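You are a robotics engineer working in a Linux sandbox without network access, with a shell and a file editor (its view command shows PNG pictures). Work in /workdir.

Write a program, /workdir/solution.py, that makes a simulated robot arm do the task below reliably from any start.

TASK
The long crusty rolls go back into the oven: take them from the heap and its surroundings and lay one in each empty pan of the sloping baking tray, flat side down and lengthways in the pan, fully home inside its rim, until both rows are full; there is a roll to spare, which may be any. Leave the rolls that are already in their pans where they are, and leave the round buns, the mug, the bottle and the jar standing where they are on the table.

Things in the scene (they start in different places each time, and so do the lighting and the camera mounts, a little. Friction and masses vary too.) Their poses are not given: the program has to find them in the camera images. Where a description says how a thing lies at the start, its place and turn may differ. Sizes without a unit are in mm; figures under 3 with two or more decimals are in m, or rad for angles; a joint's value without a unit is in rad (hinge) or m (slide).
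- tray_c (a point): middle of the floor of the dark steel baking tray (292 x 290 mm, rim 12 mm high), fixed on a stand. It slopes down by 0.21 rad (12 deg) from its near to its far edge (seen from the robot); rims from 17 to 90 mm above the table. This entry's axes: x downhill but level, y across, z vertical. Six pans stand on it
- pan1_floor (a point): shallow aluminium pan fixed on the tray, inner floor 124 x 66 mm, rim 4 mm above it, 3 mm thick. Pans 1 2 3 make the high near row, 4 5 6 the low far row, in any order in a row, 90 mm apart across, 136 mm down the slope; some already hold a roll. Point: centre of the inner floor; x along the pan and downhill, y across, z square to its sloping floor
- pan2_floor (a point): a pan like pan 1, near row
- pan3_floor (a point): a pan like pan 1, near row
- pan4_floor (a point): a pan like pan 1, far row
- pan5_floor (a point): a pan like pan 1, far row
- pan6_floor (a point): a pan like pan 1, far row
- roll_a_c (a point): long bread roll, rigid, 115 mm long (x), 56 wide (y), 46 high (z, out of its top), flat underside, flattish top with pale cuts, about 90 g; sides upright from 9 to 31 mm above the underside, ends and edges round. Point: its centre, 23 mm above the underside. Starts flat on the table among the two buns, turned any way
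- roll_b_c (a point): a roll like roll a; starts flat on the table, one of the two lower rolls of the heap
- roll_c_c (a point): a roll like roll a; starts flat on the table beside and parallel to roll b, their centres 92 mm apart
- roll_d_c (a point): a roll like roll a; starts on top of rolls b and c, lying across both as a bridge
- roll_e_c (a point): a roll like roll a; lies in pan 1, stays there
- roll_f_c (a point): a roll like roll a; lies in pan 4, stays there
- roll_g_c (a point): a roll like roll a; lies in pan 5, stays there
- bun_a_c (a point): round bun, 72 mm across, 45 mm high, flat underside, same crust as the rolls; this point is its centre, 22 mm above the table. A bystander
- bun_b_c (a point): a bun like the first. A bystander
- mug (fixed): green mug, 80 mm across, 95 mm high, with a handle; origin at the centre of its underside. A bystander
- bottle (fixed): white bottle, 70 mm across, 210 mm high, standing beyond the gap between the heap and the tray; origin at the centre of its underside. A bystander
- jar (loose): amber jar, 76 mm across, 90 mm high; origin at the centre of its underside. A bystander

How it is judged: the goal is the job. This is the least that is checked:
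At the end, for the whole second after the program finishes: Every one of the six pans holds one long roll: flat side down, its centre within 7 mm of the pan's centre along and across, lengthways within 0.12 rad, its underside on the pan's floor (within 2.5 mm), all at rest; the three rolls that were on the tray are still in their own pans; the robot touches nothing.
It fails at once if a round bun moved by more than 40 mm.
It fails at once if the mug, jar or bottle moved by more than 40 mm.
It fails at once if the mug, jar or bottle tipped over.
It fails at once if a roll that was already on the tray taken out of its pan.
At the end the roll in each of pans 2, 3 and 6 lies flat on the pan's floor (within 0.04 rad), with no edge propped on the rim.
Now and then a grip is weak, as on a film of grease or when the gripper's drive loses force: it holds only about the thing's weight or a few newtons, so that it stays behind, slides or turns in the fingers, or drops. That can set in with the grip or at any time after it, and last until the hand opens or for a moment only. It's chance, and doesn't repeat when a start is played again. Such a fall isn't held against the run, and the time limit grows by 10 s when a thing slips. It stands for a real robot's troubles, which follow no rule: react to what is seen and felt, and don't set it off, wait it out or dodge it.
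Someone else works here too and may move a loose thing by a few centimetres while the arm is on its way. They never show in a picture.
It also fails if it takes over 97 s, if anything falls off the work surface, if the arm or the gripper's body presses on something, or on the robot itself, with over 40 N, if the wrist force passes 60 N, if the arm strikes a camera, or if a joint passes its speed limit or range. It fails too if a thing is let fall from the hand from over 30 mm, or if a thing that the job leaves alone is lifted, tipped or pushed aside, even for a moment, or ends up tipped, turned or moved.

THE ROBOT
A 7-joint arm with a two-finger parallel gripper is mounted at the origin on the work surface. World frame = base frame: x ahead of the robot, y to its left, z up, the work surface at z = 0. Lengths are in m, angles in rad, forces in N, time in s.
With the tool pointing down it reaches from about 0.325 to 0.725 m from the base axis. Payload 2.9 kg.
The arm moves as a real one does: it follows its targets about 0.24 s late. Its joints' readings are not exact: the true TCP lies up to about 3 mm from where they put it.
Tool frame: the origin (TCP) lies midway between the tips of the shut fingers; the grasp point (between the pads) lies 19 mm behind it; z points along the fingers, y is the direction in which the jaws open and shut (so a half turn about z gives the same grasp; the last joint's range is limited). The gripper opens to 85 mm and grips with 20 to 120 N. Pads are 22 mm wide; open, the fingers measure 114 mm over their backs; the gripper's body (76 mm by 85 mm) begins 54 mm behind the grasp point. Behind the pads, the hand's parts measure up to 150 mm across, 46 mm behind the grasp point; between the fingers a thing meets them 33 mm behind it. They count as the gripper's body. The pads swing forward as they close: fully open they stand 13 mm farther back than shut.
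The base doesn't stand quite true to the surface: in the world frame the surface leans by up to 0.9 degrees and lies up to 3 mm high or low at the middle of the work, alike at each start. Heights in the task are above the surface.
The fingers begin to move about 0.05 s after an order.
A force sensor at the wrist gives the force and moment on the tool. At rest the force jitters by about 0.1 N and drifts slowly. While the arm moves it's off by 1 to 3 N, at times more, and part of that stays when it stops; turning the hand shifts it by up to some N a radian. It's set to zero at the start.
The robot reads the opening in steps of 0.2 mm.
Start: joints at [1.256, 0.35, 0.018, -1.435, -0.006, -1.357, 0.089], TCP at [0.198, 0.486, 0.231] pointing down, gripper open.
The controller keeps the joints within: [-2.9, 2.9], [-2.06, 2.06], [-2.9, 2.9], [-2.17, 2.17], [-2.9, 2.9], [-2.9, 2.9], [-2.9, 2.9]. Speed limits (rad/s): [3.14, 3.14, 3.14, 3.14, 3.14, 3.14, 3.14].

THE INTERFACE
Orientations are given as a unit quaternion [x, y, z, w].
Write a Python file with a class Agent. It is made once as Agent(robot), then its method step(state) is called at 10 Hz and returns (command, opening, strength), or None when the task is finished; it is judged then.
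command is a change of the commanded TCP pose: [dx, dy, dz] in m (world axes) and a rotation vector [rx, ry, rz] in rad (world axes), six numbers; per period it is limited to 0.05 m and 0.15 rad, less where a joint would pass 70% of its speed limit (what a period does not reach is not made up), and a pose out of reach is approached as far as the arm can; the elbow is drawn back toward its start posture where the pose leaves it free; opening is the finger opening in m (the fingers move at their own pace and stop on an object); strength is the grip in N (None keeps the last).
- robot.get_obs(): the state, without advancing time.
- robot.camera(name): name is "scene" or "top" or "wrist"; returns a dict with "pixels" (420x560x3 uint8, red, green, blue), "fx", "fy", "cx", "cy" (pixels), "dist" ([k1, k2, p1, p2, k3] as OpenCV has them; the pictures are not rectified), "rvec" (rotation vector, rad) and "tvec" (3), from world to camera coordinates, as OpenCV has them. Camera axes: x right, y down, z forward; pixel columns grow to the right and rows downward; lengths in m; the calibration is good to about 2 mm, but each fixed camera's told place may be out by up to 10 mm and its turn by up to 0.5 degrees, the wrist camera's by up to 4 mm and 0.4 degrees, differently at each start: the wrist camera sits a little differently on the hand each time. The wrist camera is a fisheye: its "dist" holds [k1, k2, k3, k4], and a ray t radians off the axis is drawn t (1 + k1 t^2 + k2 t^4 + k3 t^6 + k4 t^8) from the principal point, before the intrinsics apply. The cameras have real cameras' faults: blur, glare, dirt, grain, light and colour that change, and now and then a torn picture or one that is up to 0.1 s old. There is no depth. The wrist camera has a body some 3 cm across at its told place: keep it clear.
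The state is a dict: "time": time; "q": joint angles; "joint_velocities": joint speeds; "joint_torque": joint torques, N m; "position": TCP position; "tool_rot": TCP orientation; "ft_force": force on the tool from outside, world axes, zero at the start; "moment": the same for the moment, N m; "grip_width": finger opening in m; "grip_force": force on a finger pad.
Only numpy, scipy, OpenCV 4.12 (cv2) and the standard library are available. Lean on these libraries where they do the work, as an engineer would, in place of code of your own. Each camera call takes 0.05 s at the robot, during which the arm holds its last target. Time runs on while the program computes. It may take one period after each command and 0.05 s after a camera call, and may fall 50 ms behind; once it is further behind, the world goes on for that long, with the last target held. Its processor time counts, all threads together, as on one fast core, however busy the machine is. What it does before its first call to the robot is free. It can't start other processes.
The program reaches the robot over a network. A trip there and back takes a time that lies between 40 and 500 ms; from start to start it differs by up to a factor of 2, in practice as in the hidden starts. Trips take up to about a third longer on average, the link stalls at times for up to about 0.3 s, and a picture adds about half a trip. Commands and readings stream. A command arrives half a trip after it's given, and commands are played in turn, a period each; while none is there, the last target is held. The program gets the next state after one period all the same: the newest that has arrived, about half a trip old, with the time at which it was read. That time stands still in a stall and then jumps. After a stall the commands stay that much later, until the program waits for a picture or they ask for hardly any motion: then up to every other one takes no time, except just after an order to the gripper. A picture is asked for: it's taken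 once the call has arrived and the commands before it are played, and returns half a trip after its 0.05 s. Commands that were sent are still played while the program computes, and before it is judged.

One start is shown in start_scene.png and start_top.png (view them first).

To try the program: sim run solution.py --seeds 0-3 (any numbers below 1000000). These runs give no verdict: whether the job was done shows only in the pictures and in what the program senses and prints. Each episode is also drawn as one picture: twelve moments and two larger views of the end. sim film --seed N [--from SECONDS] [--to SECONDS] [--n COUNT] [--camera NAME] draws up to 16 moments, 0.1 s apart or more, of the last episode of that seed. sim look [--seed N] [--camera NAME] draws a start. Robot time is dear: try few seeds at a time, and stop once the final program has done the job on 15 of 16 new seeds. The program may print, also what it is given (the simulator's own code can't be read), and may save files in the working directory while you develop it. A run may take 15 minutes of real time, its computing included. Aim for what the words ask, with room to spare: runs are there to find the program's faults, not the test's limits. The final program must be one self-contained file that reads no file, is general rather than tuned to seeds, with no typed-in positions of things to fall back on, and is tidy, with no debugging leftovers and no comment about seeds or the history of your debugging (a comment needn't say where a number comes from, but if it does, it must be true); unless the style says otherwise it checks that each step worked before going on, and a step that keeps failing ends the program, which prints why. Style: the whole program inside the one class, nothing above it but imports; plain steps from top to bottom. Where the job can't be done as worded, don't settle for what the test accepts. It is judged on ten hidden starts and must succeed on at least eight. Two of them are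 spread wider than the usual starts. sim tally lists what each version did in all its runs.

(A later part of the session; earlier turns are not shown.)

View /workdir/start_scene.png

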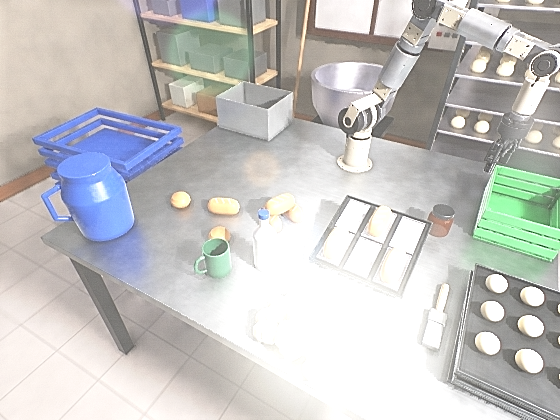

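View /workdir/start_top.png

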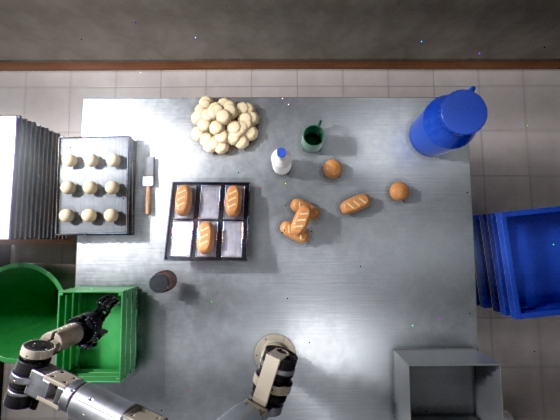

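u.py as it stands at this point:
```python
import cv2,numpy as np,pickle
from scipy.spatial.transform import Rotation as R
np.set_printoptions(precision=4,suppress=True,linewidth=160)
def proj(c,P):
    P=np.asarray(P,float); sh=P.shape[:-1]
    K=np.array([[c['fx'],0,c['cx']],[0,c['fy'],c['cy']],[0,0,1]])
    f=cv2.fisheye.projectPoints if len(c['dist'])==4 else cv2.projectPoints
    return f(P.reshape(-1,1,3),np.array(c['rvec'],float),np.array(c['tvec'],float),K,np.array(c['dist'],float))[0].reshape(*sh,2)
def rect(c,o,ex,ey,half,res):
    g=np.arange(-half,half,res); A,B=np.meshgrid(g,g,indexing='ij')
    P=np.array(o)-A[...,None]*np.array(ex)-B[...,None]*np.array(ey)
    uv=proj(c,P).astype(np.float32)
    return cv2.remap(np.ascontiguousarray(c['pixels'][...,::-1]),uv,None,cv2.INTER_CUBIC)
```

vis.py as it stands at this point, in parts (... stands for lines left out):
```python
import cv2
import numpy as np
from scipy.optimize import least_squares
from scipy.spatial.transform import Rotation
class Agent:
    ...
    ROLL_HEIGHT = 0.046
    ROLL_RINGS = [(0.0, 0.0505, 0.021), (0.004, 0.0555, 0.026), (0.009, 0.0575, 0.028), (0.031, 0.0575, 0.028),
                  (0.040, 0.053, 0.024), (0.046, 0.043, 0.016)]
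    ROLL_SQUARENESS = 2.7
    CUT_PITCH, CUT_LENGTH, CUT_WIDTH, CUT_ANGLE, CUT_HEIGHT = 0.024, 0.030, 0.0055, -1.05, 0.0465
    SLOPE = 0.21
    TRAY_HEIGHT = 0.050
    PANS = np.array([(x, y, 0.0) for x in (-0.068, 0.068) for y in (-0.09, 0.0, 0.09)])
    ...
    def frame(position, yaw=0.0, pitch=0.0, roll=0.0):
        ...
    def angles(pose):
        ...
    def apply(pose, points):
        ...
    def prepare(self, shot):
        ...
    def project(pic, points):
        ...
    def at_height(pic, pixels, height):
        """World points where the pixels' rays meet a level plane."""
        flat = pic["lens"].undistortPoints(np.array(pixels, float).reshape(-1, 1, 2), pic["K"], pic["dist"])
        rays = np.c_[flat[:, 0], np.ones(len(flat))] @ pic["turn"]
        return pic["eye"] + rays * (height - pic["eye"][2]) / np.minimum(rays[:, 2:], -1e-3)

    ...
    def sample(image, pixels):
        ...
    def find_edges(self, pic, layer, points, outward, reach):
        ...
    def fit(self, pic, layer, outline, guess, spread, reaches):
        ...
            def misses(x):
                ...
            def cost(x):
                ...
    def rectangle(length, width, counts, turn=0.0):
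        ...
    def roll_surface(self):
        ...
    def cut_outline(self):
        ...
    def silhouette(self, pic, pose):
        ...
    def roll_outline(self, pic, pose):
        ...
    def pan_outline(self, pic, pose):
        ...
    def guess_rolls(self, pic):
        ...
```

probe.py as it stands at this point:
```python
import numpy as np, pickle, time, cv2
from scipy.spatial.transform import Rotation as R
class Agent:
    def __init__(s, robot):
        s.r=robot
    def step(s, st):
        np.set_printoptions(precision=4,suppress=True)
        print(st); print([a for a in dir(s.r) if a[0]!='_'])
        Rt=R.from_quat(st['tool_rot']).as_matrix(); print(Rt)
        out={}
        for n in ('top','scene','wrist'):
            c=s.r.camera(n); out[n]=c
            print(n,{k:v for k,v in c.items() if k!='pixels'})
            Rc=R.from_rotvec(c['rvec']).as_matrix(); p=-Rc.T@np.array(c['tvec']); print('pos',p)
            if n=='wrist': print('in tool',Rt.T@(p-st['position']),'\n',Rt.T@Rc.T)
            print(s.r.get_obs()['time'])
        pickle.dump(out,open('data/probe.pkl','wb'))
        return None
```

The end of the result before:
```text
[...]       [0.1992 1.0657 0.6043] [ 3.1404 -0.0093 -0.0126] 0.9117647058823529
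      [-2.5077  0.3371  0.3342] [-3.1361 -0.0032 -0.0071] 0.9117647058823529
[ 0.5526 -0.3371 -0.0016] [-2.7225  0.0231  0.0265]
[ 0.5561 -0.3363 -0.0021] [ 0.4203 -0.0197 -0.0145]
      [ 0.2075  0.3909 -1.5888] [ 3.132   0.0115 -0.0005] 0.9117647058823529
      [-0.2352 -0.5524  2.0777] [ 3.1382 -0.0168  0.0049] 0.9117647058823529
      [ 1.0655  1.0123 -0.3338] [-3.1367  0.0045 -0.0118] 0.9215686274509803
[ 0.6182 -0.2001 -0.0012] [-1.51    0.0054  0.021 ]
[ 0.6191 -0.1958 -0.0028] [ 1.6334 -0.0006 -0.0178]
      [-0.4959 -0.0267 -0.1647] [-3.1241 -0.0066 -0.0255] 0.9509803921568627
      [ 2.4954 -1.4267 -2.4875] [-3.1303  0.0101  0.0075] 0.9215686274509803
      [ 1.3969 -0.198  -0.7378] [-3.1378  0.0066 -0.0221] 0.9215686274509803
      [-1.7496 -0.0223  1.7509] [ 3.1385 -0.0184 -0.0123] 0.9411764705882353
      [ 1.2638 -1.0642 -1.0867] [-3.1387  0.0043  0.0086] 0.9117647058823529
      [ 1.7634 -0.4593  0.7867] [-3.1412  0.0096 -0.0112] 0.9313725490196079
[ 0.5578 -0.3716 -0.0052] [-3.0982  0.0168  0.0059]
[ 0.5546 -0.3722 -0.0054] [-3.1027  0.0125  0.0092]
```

```bash
cd /workdir; cat > solution.py <<'E'
import itertools

import cv2
import numpy as np
from scipy.optimize import least_squares
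from scipy.spatial.transform import Rotation


class Agent:
    """Fills the empty pans of the baking tray with long rolls.

    Poses are 4x4 matrices. A roll's frame sits in the middle of its underside, x along it and z up.
    The hand's frame is the tool frame turned upright: z toward the wrist, x toward the wrist camera.
    """

    # The roll as it shows in pictures: rings of (height, half length, half width), and its three cuts.
    ROLL_HEIGHT = 0.046
    ROLL_RINGS = [(0.0, 0.0495, 0.020), (0.004, 0.0544, 0.0243), (0.009, 0.0563, 0.0268),
                  (0.031, 0.0563, 0.0268), (0.040, 0.0504, 0.0232), (0.046, 0.042, 0.015)]
    ROLL_SQUARENESS = 2.77
    CUT_PITCH, CUT_LENGTH, CUT_WIDTH, CUT_ANGLE, CUT_HEIGHT = 0.024, 0.0302, 0.0064, -1.07, 0.047

    # The tray's frame lies in the plane of the pans' floors.
    SLOPE, TRAY_HEIGHT = 0.21, 0.050
    PANS = np.array([(x, y, 0.0) for x in (-0.068, 0.068) for y in (-0.09, 0.0, 0.09)])

    UPRIGHT = np.diag([1.0, -1.0, -1.0, 1.0])
    GRIP_HEIGHT, GRIP_FORCE = 0.008, 50.0
    PICK_OPENING, RELEASE_OPENING = 0.077, 0.070
    VIEW_HEIGHT, CARRY_HEIGHT, HOVER = 0.22, 0.16, 0.06

    def __init__(self, robot):
        self.robot = robot
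        self.state = None
        self.target = None
        self.opening = 0.085
        self.tray = None
        self.bystanders = np.zeros((0, 4))
        self.side_error = 0.0
        self.job = self.run()

    def step(self, state):
        self.state = state
        try:
            return next(self.job), self.opening, self.GRIP_FORCE
        except StopIteration:
            print("Done: every pan holds a roll.")
        except RuntimeError as error:
            print(f"Stopped: {error}.")
        return None

    # ------------------------------------------------------------------ the job

    def run(self):
        self.target = self.hand()
        heap = yield from self.look_from_above()
        taken = yield from self.measure_tray()
        for _ in range(9):
            # See which pans still need a roll, and whether one lies askew on the tray.
            empty, strays = yield from self.inspect_tray(taken)
            if not empty:
                return

            # Pick up that roll, or else one from the table.
            if strays:
                roll, grasp = self.choose_grasp(strays, np.zeros((0, 4)))
                pan = min(empty, key=lambda k: self.distance(self.pan(k), roll))
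            else:
                roll, grasp = yield from self.inspect_table(heap)
                pan = max(empty, key=lambda k: self.distance(self.pan(k), roll))
            held = yield from self.pick(roll, grasp)

            # Lay it in the pan; the next inspection shows whether it is home.
            if held is not None:
                yield from self.place(held, pan)
        empty, _ = yield from self.inspect_tray(taken)
        if empty:
            raise RuntimeError(f"{len(empty)} pan(s) still lack a well-laid roll after nine tries")

    def look_from_above(self):
        """Finds the tray and the tall bystanders roughly; returns the middle of the loose bread."""
        for _ in range(4):
            pic = self.picture("top")
            self.tray, match = self.search_tray(pic, self.frame((0.5, 0, self.TRAY_HEIGHT)), 0.6, 0.004, 0.6)
            bottle = self.find_bottle(pic)
            bread = self.spots(pic, pic["bread"], 0.04)
            bread = bread[~self.over_tray(bread, 0.05)]
            if match > 0.3 and len(bottle) and len(bread) > 50:
                mug = self.spots(pic, pic["green"], 0.06)
                self.bystanders = np.vstack([bottle, self.posts(mug, 0.005, 0.095)])
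                return np.median(bread, axis=0)
            yield from self.wait(2)
        raise RuntimeError("the top camera does not show the tray, the bottle and the loose rolls")

    def measure_tray(self):
        """Measures the tray with the wrist camera; returns the pans that already hold a roll."""
        for _ in range(4):
            yield from self.travel(self.tray_view())
            pic = self.picture("wrist")
            self.tray, _ = self.search_tray(pic, self.tray, 0.2, 0.002, 0.1)
            if self.track_tray(pic, 0.55):
                return [k for k in range(6) if self.bread_share(pic, self.pan(k)) > 0.5]
        raise RuntimeError("the pans cannot be made out with the wrist camera")

    def inspect_tray(self, taken):
        """Returns the pans without a well-laid roll, and the rolls lying askew on the tray."""
        for _ in range(4):
            yield from self.travel(self.tray_view())
            pic = self.picture("wrist")
            if not self.track_tray(pic, 0.45):
                continue
            full = taken + [k for k in range(6) if k not in taken and self.is_home(pic, k)]
            empty = [k for k in range(6) if k not in full]
            strays = [roll for roll in self.find_rolls(pic) if self.over_tray(roll[:3, 3], 0.01)
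                      and all(self.distance(roll, self.pan(k)) > 0.03 for k in full)]
            if strays or all(self.bread_share(pic, self.pan(k)) < 0.3 for k in empty):
                return empty, strays
        raise RuntimeError("the tray cannot be made out, or something that is no upright roll blocks a pan")

    def inspect_table(self, heap):
        """Returns the roll to take from the table and the hand's pose for gripping it."""
        for shift in (0.0, -0.08, 0.08, 0.0):
            yield from self.travel(self.frame((heap[0] - 0.08, heap[1] + shift, self.VIEW_HEIGHT)))
            pic = self.picture("wrist")
            rolls = [roll for roll in self.find_rolls(pic) if not self.over_tray(roll[:3, 3], 0.01)]
            if rolls:
                return self.choose_grasp(rolls, self.other_bread(pic, rolls))
        raise RuntimeError("no roll lies flat side down on the table")

    def pick(self, roll, grasp):
        """Grips and lifts the roll; returns its pose in the hand, or None if it was not caught."""
        # Look again from just above it, and follow it if it has been moved.
        self.opening = self.PICK_OPENING
        for _ in range(4):
            yield from self.travel(grasp @ self.frame((0, 0, self.HOVER)))
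            pic = self.picture("wrist")
            rolls = self.find_rolls(pic, roll)
            seen = min(rolls, key=lambda other: self.distance(other, roll), default=None)
            if seen is None or self.distance(seen, roll) > 0.06:
                print("The roll is no longer where it was seen.")
                return None
            roll, planned = seen, grasp
            grasp = self.grasp_on(self.facing(roll, planned))
            if self.distance(grasp, planned) < 0.010 and abs(self.angles(self.between(planned, grasp))[0]) < 0.1:
                break
        else:
            return None

        # Go down around it, close the fingers and lift.
        yield from self.move(grasp @ self.frame((0, 0, self.HOVER - 0.015)))
        if (yield from self.descend(grasp, 0.05, 8.0)):
            print("The fingers met something on the way down.")
            yield from self.move(grasp @ self.frame((0, 0, self.HOVER)))
            return None
        yield from self.set_fingers(0.0)
        if not 0.050 < self.state["grip_width"] < 0.062:
            print("The fingers did not close on the roll's sides.")
            yield from self.release()
            return None
        yield from self.move(grasp @ self.frame((0, 0, 0.03)), 0.15)
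        return self.between(grasp, self.facing(roll, grasp))

    def place(self, held, pan):
        """Lays the held roll in the pan, seeing roll and pan in the same pictures on the way down."""
        above = self.pan(pan) @ np.linalg.inv(held)
        above[2, 3] = max(self.CARRY_HEIGHT, above[2, 3] + 0.05)
        yield from self.travel(above)
        for _ in range(5):
            pic = self.picture("wrist")
            if not self.holding(pic):
                print("The roll slipped out of the hand.")
                yield from self.set_fingers(self.PICK_OPENING)
                return
            self.track_tray(pic, 0.2)
            seen = self.find_held_roll(pic, held)
            held = held if seen is None else seen
            goal = self.pan(pan) @ np.linalg.inv(held)
            offset = self.between(self.pan(pan), self.hand() @ held)
            if seen is not None and np.abs(offset[:2, 3]).max() < 0.004 and offset[2, 3] < 0.025:
                self.side_error = held[1, 3]
                break
            yield from self.move(self.pan(pan) @ self.frame((0, 0, 0.014)) @ np.linalg.inv(held), 0.2)
            yield from self.settle()

        # Feel for the pan's floor, and let go there.
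        down = self.pan(pan)[:3, 2]
        for height, speed in ((0.005, 0.02), (-0.008, 0.006)):
            stop = goal.copy()
            stop[:3, 3] += height * down
            if (yield from self.descend(stop, speed, 3.0)):
                break
        yield from self.release()

    def release(self):
        yield from self.set_fingers(max(self.RELEASE_OPENING, min(self.state["grip_width"] + 0.012, 0.085)))
        yield from self.move(self.target @ self.frame((0, 0, self.HOVER)), 0.15)

    # ------------------------------------------------------------------ planning

    def pan(self, index):
        return self.tray @ self.frame(self.PANS[index])

    def tray_view(self):
        over_centre = self.frame((*self.tray[:2, 3], self.VIEW_HEIGHT), self.angles(self.tray)[0])
        return over_centre @ self.frame((-0.06, 0, 0))

    def over_tray(self, points, margin):
        local = self.apply(np.linalg.inv(self.tray), points)
        return np.abs(local[..., :2]).max(-1) < 0.146 + margin

    def grasp_on(self, roll):
        return roll @ self.frame((0, -self.side_error, self.GRIP_HEIGHT))

    def choose_grasp(self, rolls, obstacles):
        """Of the uppermost rolls, takes the one, and the way round, that leaves the hand most room."""
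        options = []
        for roll, half_turn in itertools.product(rolls, (0.0, np.pi)):
            grasp = self.grasp_on(roll @ self.frame((0, 0, 0), half_turn))
            twist = abs(self.angles(grasp)[0] - np.arctan2(grasp[1, 3], grasp[0, 3]))
            radius = np.hypot(*grasp[:2, 3])
            if twist > 2.4 or not 0.3 < radius < 0.76:
                continue
            others = [self.posts(self.apply(other, self.surface()[216:288:3]), 0.0, other[2, 3] + self.ROLL_HEIGHT)
                      for other in rolls if other is not roll]
            near = self.clearance(grasp, np.vstack([obstacles, *others]))
            far = self.clearance(grasp, self.bystanders)
            score = min(near, 0.006) + min(far, 0.04) + 2 * max(roll[2, 3], 0.015)
            options.append((score - 0.002 * twist - 0.2 * max(radius - 0.68, 0.36 - radius, 0), roll, grasp))
        if not options:
            raise RuntimeError("no roll is within reach")
        return max(options, key=lambda option: option[0])[1:]

    def clearance(self, hand, posts):
        """Least gap between the hand, taken as balls, and upright posts (x, y, radius, top)."""
        balls = [(x, side * 0.046, 0.018, 0.008) for x in (-0.005, 0.005) for side in (-1, 1)]
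        balls += [(0, side * 0.055, 0.075, 0.022) for side in (-1, 1)]
        balls += [(0, 0, z, 0.05) for z in (0.12, 0.17, 0.22)] + [(0.083, -0.013, 0.143, 0.025)]
        balls = np.array(balls)
        centres = self.apply(hand, balls[:, :3])[:, None]
        beside = np.linalg.norm(centres[..., :2] - posts[:, :2], axis=2) - posts[:, 2]
        over = centres[..., 2] - posts[:, 3]
        return np.min(np.hypot(np.maximum(beside, 0), np.maximum(over, 0)) - balls[:, 3:], initial=1.0)

    @staticmethod
    def posts(points, radius, top):
        return np.c_[points[:, :2], np.tile((radius, top), (len(points), 1))]

    # ------------------------------------------------------------------ motion

    def hand(self):
        pose = np.eye(4)
        pose[:3, :3] = Rotation.from_quat(self.state["tool_rot"]).as_matrix()
        pose[:3, 3] = self.state["position"]
        return pose @ self.UPRIGHT

    def command(self, pose):
        turn = Rotation.from_matrix(pose[:3, :3] @ self.target[:3, :3].T).as_rotvec()
        change = np.r_[pose[:3, 3] - self.target[:3, 3], turn]
        self.target = pose
        return change

    @staticmethod
    def wait(periods):
        for _ in range(periods):
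            yield np.zeros(6)

    def settle(self):
        """Waits for the arm to come to rest, and reckons further moves from where it then is."""
        yield from self.wait(4)
        for _ in range(15):
            if np.abs(self.state["joint_velocities"]).max() < 0.025 and self.distance(self.hand(), self.target) < 0.01:
                break
            yield from self.wait(1)
        self.target = self.hand()

    def path(self, start, goal, shares, bow=0.0):
        """Poses along the way from start to goal, bowed toward the robot's base by bow."""
        first, last = (np.r_[pose[:3, 3], self.angles(pose)] for pose in (start, goal))
        for share in shares:
            way = first + share * (last - first)
            way[:2] *= 1 - bow * np.sin(np.pi * share) / np.hypot(*way[:2])
            yield self.frame(way[:3], *way[3:])

    def move(self, goal, speed=0.27, bow=0.0):
        turn = np.linalg.norm(self.angles(goal) - self.angles(self.target))
        length = self.distance(goal, self.target) + bow
        periods = int(10 * max(length / speed, turn / 0.9, 0.8 * np.sqrt(length))) + 2
        shares = (1 - np.cos(np.linspace(0, np.pi, periods + 1)[1:])) / 2
        for pose in self.path(self.target, goal, shares, bow):
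            yield self.command(pose)

    def travel(self, goal):
        """Goes up, across and down to the goal, keeping away from the bottle, and comes to rest."""
        start, end = self.target.copy(), goal.copy()
        if np.linalg.norm(start[:2, 3] - end[:2, 3]) > 0.05:
            start[2, 3] = max(start[2, 3], self.CARRY_HEIGHT)
            end[2, 3] = max(end[2, 3], self.CARRY_HEIGHT - 0.02)

        def room(bow):
            gaps = [self.clearance(pose, self.bystanders) for pose in self.path(start, end, np.linspace(0, 1, 13), bow)]
            return min(*gaps[1:-1], 0.045) - 0.02 * bow

        bow = max((0.0, 0.04, 0.08, 0.12, 0.16), key=room)
        for pose, bend in ((start, 0.0), (end, bow), (goal, 0.0)):
            if not np.allclose(pose, self.target, atol=1e-3):
                yield from self.move(pose, bow=bend)
        yield from self.settle()

    def descend(self, goal, speed, limit):
        """Moves to the goal unless the hand is pushed back by over limit; returns whether it was."""
        start, resting = self.target, np.array(self.state["ft_force"])
        periods = int(10 * self.distance(start, goal) / speed) + 1
        for pose in self.path(start, goal, np.minimum(np.arange(1, periods + 4) / periods, 1)):
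            if (self.state["ft_force"] - resting) @ goal[:3, 2] > limit:
                yield self.command(self.hand())
                return True
            yield self.command(pose)
        return False

    def set_fingers(self, opening):
        """Orders the opening and waits until the fingers have moved and stopped."""
        self.opening = opening
        before = last = self.state["grip_width"]
        for _ in range(20):
            time = self.state["time"]
            yield from self.wait(1)
            width = self.state["grip_width"]
            stopped = self.state["time"] > time and abs(width - last) < 0.0005
            if abs(width - opening) < 0.002 or (stopped and abs(width - before) > 0.003):
                return
            last = width

    # ------------------------------------------------------------------ finding things

    def search_tray(self, pic, guess, half_size, cell, half_turn):
        """Matches the tray's dark grid around the guess; returns the best pose and how well it fits."""
        axis = np.arange(-half_size, half_size + cell / 2, cell)
        plane = np.stack([*np.meshgrid(axis, axis), np.zeros((len(axis), len(axis)))], axis=2)
        grey = self.sample(pic["grey"], self.project(pic, self.apply(guess, plane)))
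        around = cv2.morphologyEx(grey, cv2.MORPH_CLOSE, np.ones((int(0.036 / cell) | 1,) * 2, np.uint8))
        dark = (around - grey) / (around + 20)
        middle, half = len(axis) // 2, int(0.16 / cell)
        patch = plane[middle - half:middle + half + 1, middle - half:middle + half + 1]
        matches = []
        for turn in np.arange(-half_turn, half_turn + 0.01, 10 * cell):
            local = self.apply(self.frame((0, 0, 0), -turn), patch)
            in_pan = (np.abs(local[:, :, None] - self.PANS)[..., :2] < (0.065, 0.036)).all(3).any(2)
            grid = np.float32((np.abs(local).max(2) < 0.146) & ~in_pan)
            scores = cv2.matchTemplate(dark, cv2.GaussianBlur(grid, (3, 3), 0), cv2.TM_CCOEFF_NORMED)
            _, score, _, (column, row) = cv2.minMaxLoc(scores)
            matches.append((score, axis[column + half], axis[row + half], turn))
        score, x, y, turn = max(matches)
        pose = guess @ self.frame((x, y, 0), turn)
        return self.frame((*pose[:2, 3], self.TRAY_HEIGHT), self.angles(pose)[0], self.SLOPE), score

    def track_tray(self, pic, needed):
        """Fits the pans' rims; the tray's pose is kept if the needed share of them is seen."""
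        spread = (0.005, 0.005, 0.004, 0.02, 0.01, 0.01)
        pose, on_edge = self.fit(pic, "grey", self.pan_outline, self.tray, spread, (7, 4, 2))
        if on_edge.mean() > needed:
            self.tray = pose
        return on_edge.mean() > needed

    def find_bottle(self, pic):
        """The bottle as a post under each small blue cap within the arm's sweep."""
        caps = []
        for contour in cv2.findContours(pic["blue"], cv2.RETR_EXTERNAL, cv2.CHAIN_APPROX_NONE)[0]:
            rim = self.at_height(pic, contour[:, 0], 0.205)
            if 0.015 < np.ptp(rim[:, :2], axis=0).min() and np.ptp(rim, axis=0).max() < 0.06:
                caps.append(rim.mean(0))
        caps = np.reshape(caps, (-1, 3))
        return self.posts(caps[self.in_sweep(caps)], 0.035, 0.21)

    @staticmethod
    def in_sweep(points):
        return (points[:, 0] > 0.2) & (np.hypot(points[:, 0], points[:, 1]) < 0.9)

    def spots(self, pic, mask, height):
        """A thinned set of the mask's pixels as points at the given height, within the arm's sweep."""
        pixels = 2 * np.argwhere(mask[::2, ::2])[:, ::-1]
        points = self.at_height(pic, pixels, height) if len(pixels) else np.zeros((0, 3))
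        return points[self.in_sweep(points)]

    def other_bread(self, pic, rolls):
        """Posts for the buns and whatever other bread is none of the given rolls."""
        mask = pic["bread"].copy()
        for roll in rolls:
            outline = np.int32(self.project(pic, self.apply(roll, self.silhouette(pic, roll)[0])))
            cv2.fillPoly(mask, [outline], 0)
            cv2.polylines(mask, [outline], True, 0, 7)
        return self.posts(self.spots(pic, mask, 0.022), 0.0, self.ROLL_HEIGHT)

    def bread_share(self, pic, roll):
        """How much of the place that a roll in this pose would cover looks like bread."""
        points = np.array(list(itertools.product(np.linspace(-0.035, 0.035, 11), (-0.01, 0, 0.01), (0.03,))))
        return self.sample(pic["bread"], self.project(pic, self.apply(roll, points))[None]).mean()

    def holding(self, pic):
        return self.state["grip_width"] > 0.02 and self.bread_share(pic, self.hand() @ self.frame((0, 0, -0.01))) > 0.3

    def is_home(self, pic, pan):
        if self.bread_share(pic, self.pan(pan)) < 0.5:
            return False
        spread = (0.01, 0.01, 0.0003, 0.1, 0.004, 0.004)
        roll, on_edge = self.fit(pic, "crust", self.roll_outline, self.pan(pan), spread, (5, 3, 2))
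        offset = self.between(self.pan(pan), roll)
        return on_edge.mean() > 0.55 and np.abs(offset[:2, 3]).max() < 0.0052 and abs(self.angles(offset)[0]) < 0.08

    def find_held_roll(self, pic, expected):
        """The roll's pose in the hand; if it is not as expected, tries the ways it can slide and turn."""
        spread = (0.01, 0.004, 0.01, 0.04, 0.1, 0.03)
        slips = itertools.product((0, -0.012, 0.012), (0, -0.008, -0.016), (0, -0.2, 0.2, -0.45, 0.45))
        best, best_share = None, 0.4
        for along, down, pitch in slips:
            slip = self.frame((along, 0, down + 0.02), 0, pitch) @ self.frame((0, 0, -0.02))
            roll, on_edge = self.fit(pic, "crust", self.roll_outline, self.hand() @ slip @ expected, spread, (8, 4, 2))
            if on_edge.mean() > best_share:
                best, best_share = self.between(self.hand(), roll), on_edge.mean()
            if best_share > 0.55:
                break
        return best

    def find_rolls(self, pic, *expected):
        """The rolls that lie with their cuts up, each set square on what it rests on."""
        rolls = []
        for guess in [*self.guess_rolls(pic), *expected]:
            if any(self.distance(guess, roll) < 0.035 for roll in rolls):
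                continue
            spread = (0.01, 0.01, 0.02, 0.1, 0.15, 0.1)
            roll, on_edge = self.fit(pic, "crust", self.roll_outline, guess, spread, (6, 4, 2))
            if on_edge[:42].mean() > 0.7 and on_edge[42:].mean() > 0.2:
                rolls.append(self.squared(roll))
        return rolls

    def squared(self, roll):
        """Takes the noise out of the tilt and height of a roll that lies on the table or across others."""
        yaw, pitch, lean = self.angles(roll)
        support = self.ROLL_HEIGHT * (roll[2, 3] > self.ROLL_HEIGHT / 2)
        if self.over_tray(roll[:3, 3], 0.01) or np.hypot(pitch, lean) > 0.15 or abs(roll[2, 3] - support) > 0.014:
            return roll
        x, y, _ = self.apply(roll, (0, 0, 0.03))
        return self.frame((x, y, np.clip(roll[2, 3], support - 0.004, support + 0.004)), yaw)

    def guess_rolls(self, pic):
        """Rough poses from rows of three evenly spaced, slanting cuts; their spacing gives the height."""
        centres, lengths, headings = self.find_cuts(pic)
        for i, j in itertools.combinations(range(len(centres)), 2):
            half = (centres[j] - centres[i]) / 2
            pitch, yaw = np.linalg.norm(half), np.arctan2(half[1], half[0])
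            if not 0.018 < pitch < 0.055:
                continue
            gaps = np.linalg.norm(centres - centres[i] - half, axis=1)
            k = np.argmin(gaps)
            slant = np.abs(np.sin(headings[[i, j, k]] - yaw - self.CUT_ANGLE)).max()
            if gaps[k] < 0.25 * pitch and slant < 0.35 and 0.7 < lengths[k] / pitch < 1.7:
                top = pic["eye"] + (np.r_[centres[k], self.CUT_HEIGHT] - pic["eye"]) * self.CUT_PITCH / pitch
                guess = self.frame(top - (0, 0, self.CUT_HEIGHT), yaw)
                if self.over_tray(top, 0.0):
                    guess = self.tray @ self.frame((0, 0, 0), yaw - self.angles(self.tray)[0])
                    guess[:3, 3] = top - self.CUT_HEIGHT * guess[:3, 2]
                yield guess

    def find_cuts(self, pic):
        """Pale bars within crust: centre, length and heading, as if they lay at a roll's height."""
        filled = cv2.morphologyEx(pic["crust"], cv2.MORPH_CLOSE, np.ones((13, 13), np.uint8))
        bright = pic["grey"] > cv2.blur(pic["grey"], (13, 13))
        cuts = []
        for level in (0.7, 0.5):
            pale = np.uint8((filled > 25) & (pic["crust"] < level * filled) & bright)
            _, labels, stats, _ = cv2.connectedComponentsWithStats(pale, connectivity=4)
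            for k in np.flatnonzero((stats[:, 4] >= 12) & (stats[:, 4] < 900)):
                left, top, width, height = stats[k, :4]
                pixels = np.argwhere(labels[top:top + height, left:left + width] == k)[:, ::-1] + (left, top)
                points = self.at_height(pic, pixels, self.CUT_HEIGHT)[:, :2]
                sizes, axes = np.linalg.eigh(np.cov(points.T))
                length, centre = np.sqrt(12 * sizes[1]), points.mean(0)
                is_new = all(np.linalg.norm(centre - cut[:2]) > 0.008 for cut in cuts)
                if 0.015 < length < 0.08 and sizes[1] > 5 * sizes[0] and is_new:
                    cuts.append((*centre, length, np.arctan2(axes[1, 1], axes[0, 1])))
        cuts = np.reshape(cuts, (-1, 4))
        return cuts[:, :2], cuts[:, 2], cuts[:, 3]

    # ------------------------------------------------------------------ outlines and their fitting
    # An outline is its points, the direction in which the picture's layer falls there, and its tangents.

    @staticmethod
    def rectangle(length, width, counts, turn=0.0):
        rows = []
        for sign in (-1, 1):
            rows += [[(t * length, sign * width / 2, 0), (0, sign, 0), (1, 0, 0)]
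                     for t in np.linspace(-0.5, 0.5, counts[0] + 2)[1:-1]]
            rows += [[(sign * length / 2, t * width, 0), (sign, 0, 0), (0, 1, 0)]
                     for t in np.linspace(-0.5, 0.5, counts[1] + 2)[1:-1]]
        return (np.array(rows) @ Rotation.from_euler("z", turn).as_matrix().T).transpose(1, 0, 2)

    def pan_outline(self, pic, pose):
        """The outer edges of the six rims, as far as no bread hides them."""
        points, outward, along = self.rectangle(0.130, 0.072, (14, 8))
        points = np.vstack([points + pan + (0, 0, 0.004) for pan in self.PANS])
        bread = cv2.dilate(pic["bread"], np.ones((5, 5), np.uint8))
        free = self.sample(bread, self.project(pic, self.apply(pose, points))[None])[0] == 0
        return points[free], np.tile(outward, (6, 1))[free], np.tile(along, (6, 1))[free]

    def surface(self):
        turn = np.linspace(0, 2 * np.pi, 72, endpoint=False)
        ring = np.c_[np.cos(turn), np.sin(turn)]
        ring /= np.linalg.norm(ring, self.ROLL_SQUARENESS, axis=1, keepdims=True)
        return np.vstack([np.c_[ring * (a, b), np.full(len(ring), z)] for z, a, b in self.ROLL_RINGS])

    def silhouette(self, pic, pose):
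        surface = self.surface()
        eye = self.apply(np.linalg.inv(pose), pic["eye"])
        middle = np.array([0, 0, self.ROLL_HEIGHT / 2])
        view = (surface - eye) @ Rotation.align_vectors([middle - eye], [[0, 0, 1]])[0].as_matrix()
        hull = surface[cv2.convexHull(np.float32(view[:, :2] / view[:, 2:]), returnPoints=False)[:, 0]]
        hull = np.vstack([hull, hull[:1]])
        length = np.r_[0, np.cumsum(np.linalg.norm(np.diff(hull, axis=0), axis=1))]
        even = np.linspace(0, length[-1], 60, endpoint=False)
        points = np.column_stack([np.interp(even, length, column) for column in hull.T])
        return points, points - middle, np.roll(points, 1, 0) - np.roll(points, -1, 0)

    def roll_outline(self, pic, pose):
        """42 points round the cuts, then the silhouette."""
        points, outward, along = self.rectangle(self.CUT_LENGTH, self.CUT_WIDTH, (6, 1), self.CUT_ANGLE)
        cuts = [(points + (k * self.CUT_PITCH, 0, self.CUT_HEIGHT), -outward, along) for k in (-1, 0, 1)]
        return [np.vstack(parts) for parts in zip(*cuts, self.silhouette(pic, pose))]

    def fit(self, pic, layer, outline, guess, spread, reaches):
        """Moves an outline from its guessed pose onto the edges found within each reach (pixels) in turn.

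        spread is how far the guess may be out (x, y, z, yaw, pitch, roll).
        Returns the pose and, for each of the outline's points, whether it lies on an edge.
        """
        def posed(change):
            return guess @ self.frame(change[:3], *change[3:])

        def misses(change):
            return np.sum((self.project(pic, self.apply(posed(change), points)) - edges) * normals, axis=1)

        def cost(change, scale):
            miss = misses(change)[found] / scale
            return np.r_[np.sign(miss) * scale * np.sqrt(np.log1p(miss ** 2)), change / spread]

        best = np.zeros(6)
        for reach in reaches:
            points, falling, along = outline(pic, posed(best))
            edges, normals, found = self.find_edges(pic, layer, posed(best), points, falling, along, reach)
            best = least_squares(cost, best, args=(reach / 4,), x_scale=spread, method="lm", max_nfev=40, ftol=1e-3).x
        return posed(best), found & (np.abs(misses(best)) < 1.2)

    def find_edges(self, pic, layer, pose, points, falling, along, reach):
        """Looks across the outline at each point for the steepest fall of the layer."""
        pixels, ahead, outside = (self.project(pic, self.apply(pose, points + 1e-3 * way)) for way in (0, along, falling))
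        normals = (ahead - pixels)[:, ::-1] * (1, -1) / np.linalg.norm(ahead - pixels, axis=1, keepdims=True)
        normals *= np.sign(np.sum(normals * (outside - pixels), axis=1))[:, None]
        steps = np.arange(-reach - 1, reach + 1.01, 0.5)
        profile = self.sample(pic[layer], pixels[:, None] + steps[:, None] * normals[:, None])
        fall = profile[:, :-2] - profile[:, 2:]
        best = 1 + np.argmax(fall[:, 1:-1] * (1 - 0.3 * (steps[2:-2] / reach) ** 2), axis=1)
        before, peak, after = (fall[np.arange(len(points)), best + k] for k in (-1, 0, 1))
        shift = steps[best + 1] + 0.25 * np.clip((after - before) / np.maximum(2 * peak - before - after, 1e-3), -1, 1)
        in_picture = np.all((pixels > 2) & (pixels < np.array(pic[layer].shape[::-1]) - 3), axis=1)
        return pixels + shift[:, None] * normals, normals, (peak >= np.maximum(before, after)) & (peak > 4) & in_picture

    # ------------------------------------------------------------------ pictures

    def picture(self, camera):
        """Takes a picture and adds the camera's pose and the colour layers, balanced on the grey table."""
        pic = dict(self.robot.camera(camera))
        pic["K"] = np.array([[pic["fx"], 0, pic["cx"]], [0, pic["fy"], pic["cy"]], [0, 0, 1.0]])
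        pic["lens"] = cv2.fisheye if camera == "wrist" else cv2
        pic["turn"] = Rotation.from_rotvec(pic["rvec"]).as_matrix()
        pic["eye"] = -pic["turn"].T @ pic["tvec"]
        rgb = cv2.GaussianBlur(np.float32(pic["pixels"]), (0, 0), 0.6)
        tones = rgb[40:300:4, 80:480:4].reshape(-1, 3)
        tones = tones[(tones.min(1) > 30) & (tones.max(1) < 245) & (np.ptp(tones, axis=1) < 0.3 * tones.max(1))]
        if len(tones):
            rgb /= np.median(tones / tones.mean(1, keepdims=True), axis=0)
        red, green, blue = cv2.split(rgb)
        pic["grey"] = (red + green + blue) / 3
        pic["crust"] = 2 * red - green - blue
        masks = {"bread": (pic["crust"] > 25) & (red - green > 0.08 * red) & (green - blue > 0.06 * red),
                 "green": green > 1.15 * np.maximum(red, blue) + 5,
                 "blue": blue > 1.15 * np.maximum(red, green) + 10}
        for name, mask in masks.items():
            pic[name] = cv2.morphologyEx(np.uint8(mask), cv2.MORPH_OPEN, np.ones((3, 3), np.uint8))
        if camera == "wrist":
            pic["bread"] = cv2.morphologyEx(pic["bread"], cv2.MORPH_CLOSE, np.ones((9, 9), np.uint8))
        return pic

    @staticmethod
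    def project(pic, points):
        flat = np.ascontiguousarray(points, float).reshape(-1, 1, 3)
        pixels = pic["lens"].projectPoints(flat, pic["rvec"], pic["tvec"], pic["K"], pic["dist"])[0]
        return pixels.reshape(*np.shape(points)[:-1], 2)

    @staticmethod
    def at_height(pic, pixels, height):
        """World points where the pixels' rays meet a level plane."""
        flat = pic["lens"].undistortPoints(np.ascontiguousarray(pixels, float).reshape(-1, 1, 2), pic["K"], pic["dist"])
        rays = np.c_[flat[:, 0], np.ones(len(flat))] @ pic["turn"]
        return pic["eye"] + rays * (height - pic["eye"][2]) / np.minimum(rays[:, 2:], -1e-3)

    @staticmethod
    def sample(image, pixels):
        return cv2.remap(image, np.float32(pixels), None, cv2.INTER_LINEAR, borderMode=cv2.BORDER_REPLICATE)

    # ------------------------------------------------------------------ poses

    @staticmethod
    def frame(position, yaw=0.0, pitch=0.0, roll=0.0):
        pose = np.eye(4)
        pose[:3, :3] = Rotation.from_euler("ZYX", [yaw, pitch, roll]).as_matrix()
        pose[:3, 3] = position
        return pose

    @staticmethod
    def angles(pose):
        return Rotation.from_matrix(pose[:3, :3]).as_euler("ZYX")

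    @staticmethod
    def apply(pose, points):
        return np.asarray(points) @ pose[:3, :3].T + pose[:3, 3]

    @staticmethod
    def between(base, pose):
        return np.linalg.inv(base) @ pose

    @staticmethod
    def distance(first, second):
        return np.linalg.norm(first[:3, 3] - second[:3, 3])

    def facing(self, roll, pose):
        """The roll's pose, turned end for end if that makes it point the way of the other pose."""
        return roll if roll[:3, 0] @ pose[:3, 0] > 0 else roll @ self.frame((0, 0, 0), np.pi)
E
cat > mkdev.py <<'E'
src=open('solution.py').read().replace('class Agent:','class Base:')
src+='''

import pickle, os, time as _t
np.set_printoptions(precision=4,suppress=True,linewidth=170)
class Rec:
    def __init__(s,r,a): s.r=r; s.a=a
    def camera(s,n):
        c=s.r.camera(n); s.a.pics.append(dict(c,name=n,st=s.a.state,tray=s.a.tray,fits=[])); return c
class Agent(Base):
    def __init__(s,r):
        super().__init__(Rec(r,s)); s.pics=[]; s.log=[]; s.txt=[]
        s.name='data/run%03d.pkl'%len([f for f in os.listdir('data') if f.startswith('run')])
    def P(s,*a): s.txt.append('%5.1f '%s.state['time']+' '.join(str(x) for x in a))
    def v(s,T): return 'None' if T is None else '%s %s'%((T[:3,3]*1000).round(1),s.angles(T).round(3))
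    def step(s,st):
        try: o=super().step(st)
        except Exception:
            import traceback; traceback.print_exc(); o=None
        s.log.append((st,s.target,s.opening))
        if o is None or (st['time']>95 and len(s.log)%10==0):
            pickle.dump((s.log,s.pics,s.txt),open(s.name,'wb'))
        if o is None:
            print(s.name); print('\\n'.join(t for t in s.txt if 'HOME' in t and t[:5]==s.txt[-1][:5]))
        return o
    def fit(s,pic,layer,outline,*a):
        T,ok=super().fit(pic,layer,outline,*a); s.pics[-1]['fits'].append((layer,T,ok)); return T,ok
    def track_tray(s,pic,n):
        r=super().track_tray(pic,n); s.P('tray',r,s.v(s.pics[-1]['fits'][-1][1]),s.pics[-1]['fits'][-1][2].mean().round(2)); return r
    def is_home(s,pic,k):
        n=len(s.pics[-1]['fits']); r=super().is_home(pic,k)
        if len(s.pics[-1]['fits'])>n:
            _,T,ok=s.pics[-1]['fits'][-1]; s.P('HOME',k,r,s.v(s.between(s.pan(k),T)),ok.mean().round(2))
        return r
    def find_held_roll(s,pic,e):
        n=len(s.pics[-1]['fits']); r=super().find_held_roll(pic,e); F=s.pics[-1]['fits'][n:]
        s.P('held',s.v(r),'tries',len(F),max(f[2].mean() for f in F).round(2),'w',round(s.state['grip_width'],4),'F',round(s.state['grip_force'],1)); return r
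    def choose_grasp(s,rolls,ob):
        r=super().choose_grasp(rolls,ob); s.P('choose of',len(rolls),s.v(r[1]),'far',s.clearance(r[1],s.bystanders).round(3),'near',s.clearance(r[1],ob).round(3)); return r
    def descend(s,g,*a):
        s.P('descend to',s.v(g)); r=yield from super().descend(g,*a); s.P(' ->',r,(s.between(g,s.hand())[:3,3]*1000).round(1)); return r
'''
open('dev.py','w').write(src)
E
cat > show.py <<'E'
import sys
from u import *
from solution import Agent
class F:
    def camera(s,n): return s.c
f=F();A=Agent(f)
def prep(c): f.c=c; return A.picture(c['name'])
def draw(c,S=2):
    pic=prep(c); I=cv2.resize(pic['pixels'][...,::-1],None,fx=S,fy=S,interpolation=cv2.INTER_CUBIC)
    fits=c.get('fits',[])
    if len(fits)>10: fits=fits[:1]+[max(fits[1:],key=lambda f:f[2].mean())]
    for layer,T,ok in fits:
        P=(A.pan_outline if layer=='grey' else A.roll_outline)(pic,T)[0]
        if len(ok)!=len(P): ok=[None]*len(P)
        for p,o in zip(A.project(pic,A.apply(T,P)),ok): cv2.circle(I,tuple(np.int32(np.round((p+.5)*S-.5))),1,(255,255,0) if o is None else (0,255,0) if o else (0,0,255),-1)
    I=I[:int(350*S),int(60*S):int(510*S)].copy()
    cv2.putText(I,'%.1f'%c['st']['time'],(5,25),0,.8,(0,255,255),2)
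    return I
if __name__=='__main__':
    l,p,txt=pickle.load(open('data/run%03d.pkl'%int(sys.argv[1]),'rb'))
    if len(sys.argv)<3: print('\n'.join(txt)); print([(i,round(c['st']['time'],1)) for i,c in enumerate(p)])
    else:
        idx=[int(a) for a in sys.argv[2:]]; n=2 if len(idx)<=4 else 3 if len(idx)<=9 else 4
        I=[draw(p[i],4/n) for i in idx]; I+=[I[0]*0]*(-len(I)%n)
        cv2.imwrite('m.png',np.vstack([np.hstack(I[i:i+n]) for i in range(0,len(I),n)]))
E
for s in $(seq 100 129); do sim look --seed $s --camera top >/dev/null; done; ls pics | wc -l
cat > t3.py <<'E'
from show import *
import time,glob
c0=pickle.load(open('data/probe.pkl','rb'))['top'];ims=[]
for i in list(range(1,7))+list(range(9,39)):
    c=dict(c0,name='top',pixels=cv2.imread(f'pics/look_{i}.png')[...,::-1].copy());t=time.time();pic=prep(c)
    A.tray,m=A.search_tray(pic,A.frame((.5,0,.05)),.6,.004,.6);b=A.find_bottle(pic)
    br=A.spots(pic,pic['bread'],.04);br=br[~A.over_tray(br,.05)];g=A.spots(pic,pic['green'],.06)
    print(i,round(m,2),A.tray[:2,3],A.angles(A.tray)[0].round(2),b[:,:2].ravel(),len(br),np.median(br,0)[:2],len(g),round(time.time()-t,2))
    I=c['pixels'][...,::-1].copy()
    for P,col in((A.apply(A.tray,A.PANS),(0,0,255)),(br,(255,0,255)),(g,(0,255,0)),(b[:,[0,1,3]],(0,255,255))):
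        if len(P):
          for p in A.project(pic,P): cv2.circle(I,tuple(np.int32(p)),0 if len(P)>6 else 3,col,-1)
    ims.append(I[100:320,120:430])
cv2.imwrite('m.png',np.vstack([np.hstack(ims[i:i+6]) for i in range(0,36,6)]))
E
python3 t3.py
```

View /workdir/m.png

```text
41
1 0.82 [0.484 0.312] -0.16 [ 0.7198 -0.0198] 775 [ 0.6052 -0.1473] 500 1.05
2 0.69 [0.46  0.248] 0.08 [ 0.7382 -0.0601] 941 [ 0.5547 -0.0588] 621 0.55
3 0.77 [0.484 0.252] -0.16 [ 0.6832 -0.0104] 723 [ 0.5174 -0.1955] 723 0.32
4 0.74 [0.616 0.128] -0.04 [ 0.7169 -0.1017] 641 [ 0.5826 -0.2403] 839 0.22
5 0.7 [0.488 0.22 ] -0.16 [ 0.7263 -0.0874] 730 [ 0.5732 -0.1768] 598 0.25
6 0.66 [0.5   0.196] -0.08 [ 0.7301 -0.0252] 610 [ 0.4431 -0.2376] 767 0.3
9 0.8 [0.544 0.284] -0.12 [ 0.7216 -0.07  ] 678 [ 0.501  -0.1601] 625 0.29
10 0.83 [0.524 0.1  ] -0.04 [ 0.7301 -0.0918] 993 [ 0.5811 -0.216 ] 744 0.29
11 0.67 [0.516 0.208] -0.08 [ 0.6862 -0.0355] 846 [ 0.5229 -0.1663] 559 0.28
12 0.84 [0.592 0.096] 0.08 [ 0.8199 -0.0988] 898 [ 0.567  -0.1655] 705 0.28
13 0.85 [0.564 0.156] -0.12 [ 0.7043 -0.0768] 849 [ 0.5237 -0.2045] 671 0.29
14 0.81 [0.516 0.108] -0.04 [ 0.7449 -0.116 ] 856 [ 0.5596 -0.2319] 605 0.26
15 0.56 [0.56 0.12] -0.04 [ 0.7225 -0.0836] 1007 [0.5962 0.0497] 711 0.27
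16 0.75 [0.512 0.244] 0.0 [ 0.6799 -0.0136] 944 [ 0.5908 -0.0592] 793 0.29
17 0.79 [0.544 0.204] -0.12 [ 0.6586 -0.0608] 793 [ 0.5686 -0.1597] 550 0.31
18 0.77 [0.568 0.216] -0.12 [ 0.6821 -0.0805] 678 [ 0.5808 -0.2417] 772 0.26
19 0.78 [0.496 0.124] -0.04 [ 0.7175 -0.027 ] 1097 [ 0.6128 -0.1034] 450 0.23
20 0.75 [0.52 0.18] 0.0 [ 0.6629 -0.0291] 859 [ 0.5747 -0.183 ] 594 0.22
21 0.83 [0.564 0.164] -0.16 [ 0.7473 -0.0468] 896 [ 0.5978 -0.1329] 497 0.19
22 0.69 [0.564 0.196] 0.0 [ 0.6662 -0.0736] 755 [ 0.5132 -0.2735] 827 0.24
23 0.79 [0.576 0.18 ] 0.0 [ 0.745  -0.0518] 853 [ 0.5159 -0.0949] 935 0.23
24 0.83 [0.58  0.144] 0.04 [ 0.2648 -0.6796  0.7162 -0.0653] 695 [ 0.6557 -0.2871] 661 0.2
25 0.54 [0.576 0.304] 0.08 [ 0.7081 -0.0503] 587 [ 0.4875 -0.2452] 551 0.21
26 0.78 [0.504 0.136] -0.08 [ 0.6887 -0.0821] 1053 [ 0.523  -0.0946] 684 0.28
27 0.76 [0.588 0.128] -0.08 [ 0.7595 -0.0732] 462 [ 0.5222 -0.1895] 665 0.26
28 0.88 [0.536 0.128] -0.12 [ 0.7514 -0.0444] 715 [ 0.4451 -0.2224] 883 0.29
29 0.76 [0.58  0.128] 0.04 [ 0.688  -0.0756] 757 [ 0.46   -0.1731] 712 0.27
30 0.8 [0.552 0.076] 0.0 [0.7874 0.0117] 731 [ 0.5292 -0.2104] 560 0.3
31 0.72 [0.524 0.204] -0.08 [ 0.7174 -0.0301] 1116 [0.6488 0.0572] 729 0.29
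32 0.69 [0.588 0.16 ] -0.12 [ 0.6747 -0.0654] 1031 [0.634  0.0571] 581 0.29
33 0.72 [0.548 0.144] 0.04 [ 0.7177 -0.0596] 693 [ 0.5968 -0.2483] 939 0.51
34 0.74 [0.516 0.12 ] -0.08 [ 0.7055 -0.063 ] 560 [ 0.525  -0.1957] 296 0.28
35 0.74 [0.556 0.1  ] 0.12 [ 0.7855 -0.0206] 677 [ 0.5322 -0.2109] 798 0.29
36 0.43 [0.548 0.232] 0.04 [ 0.6769 -0.0403] 920 [ 0.6196 -0.156 ] 651 0.31
37 0.85 [0.52  0.184] -0.04 [ 0.736  -0.0433] 718 [ 0.5764 -0.1112] 759 0.26
38 0.75 [0.468 0.224] 0.08 [ 0.7088 -0.0508] 795 [ 0.4722 -0.2793] 444 0.28
```

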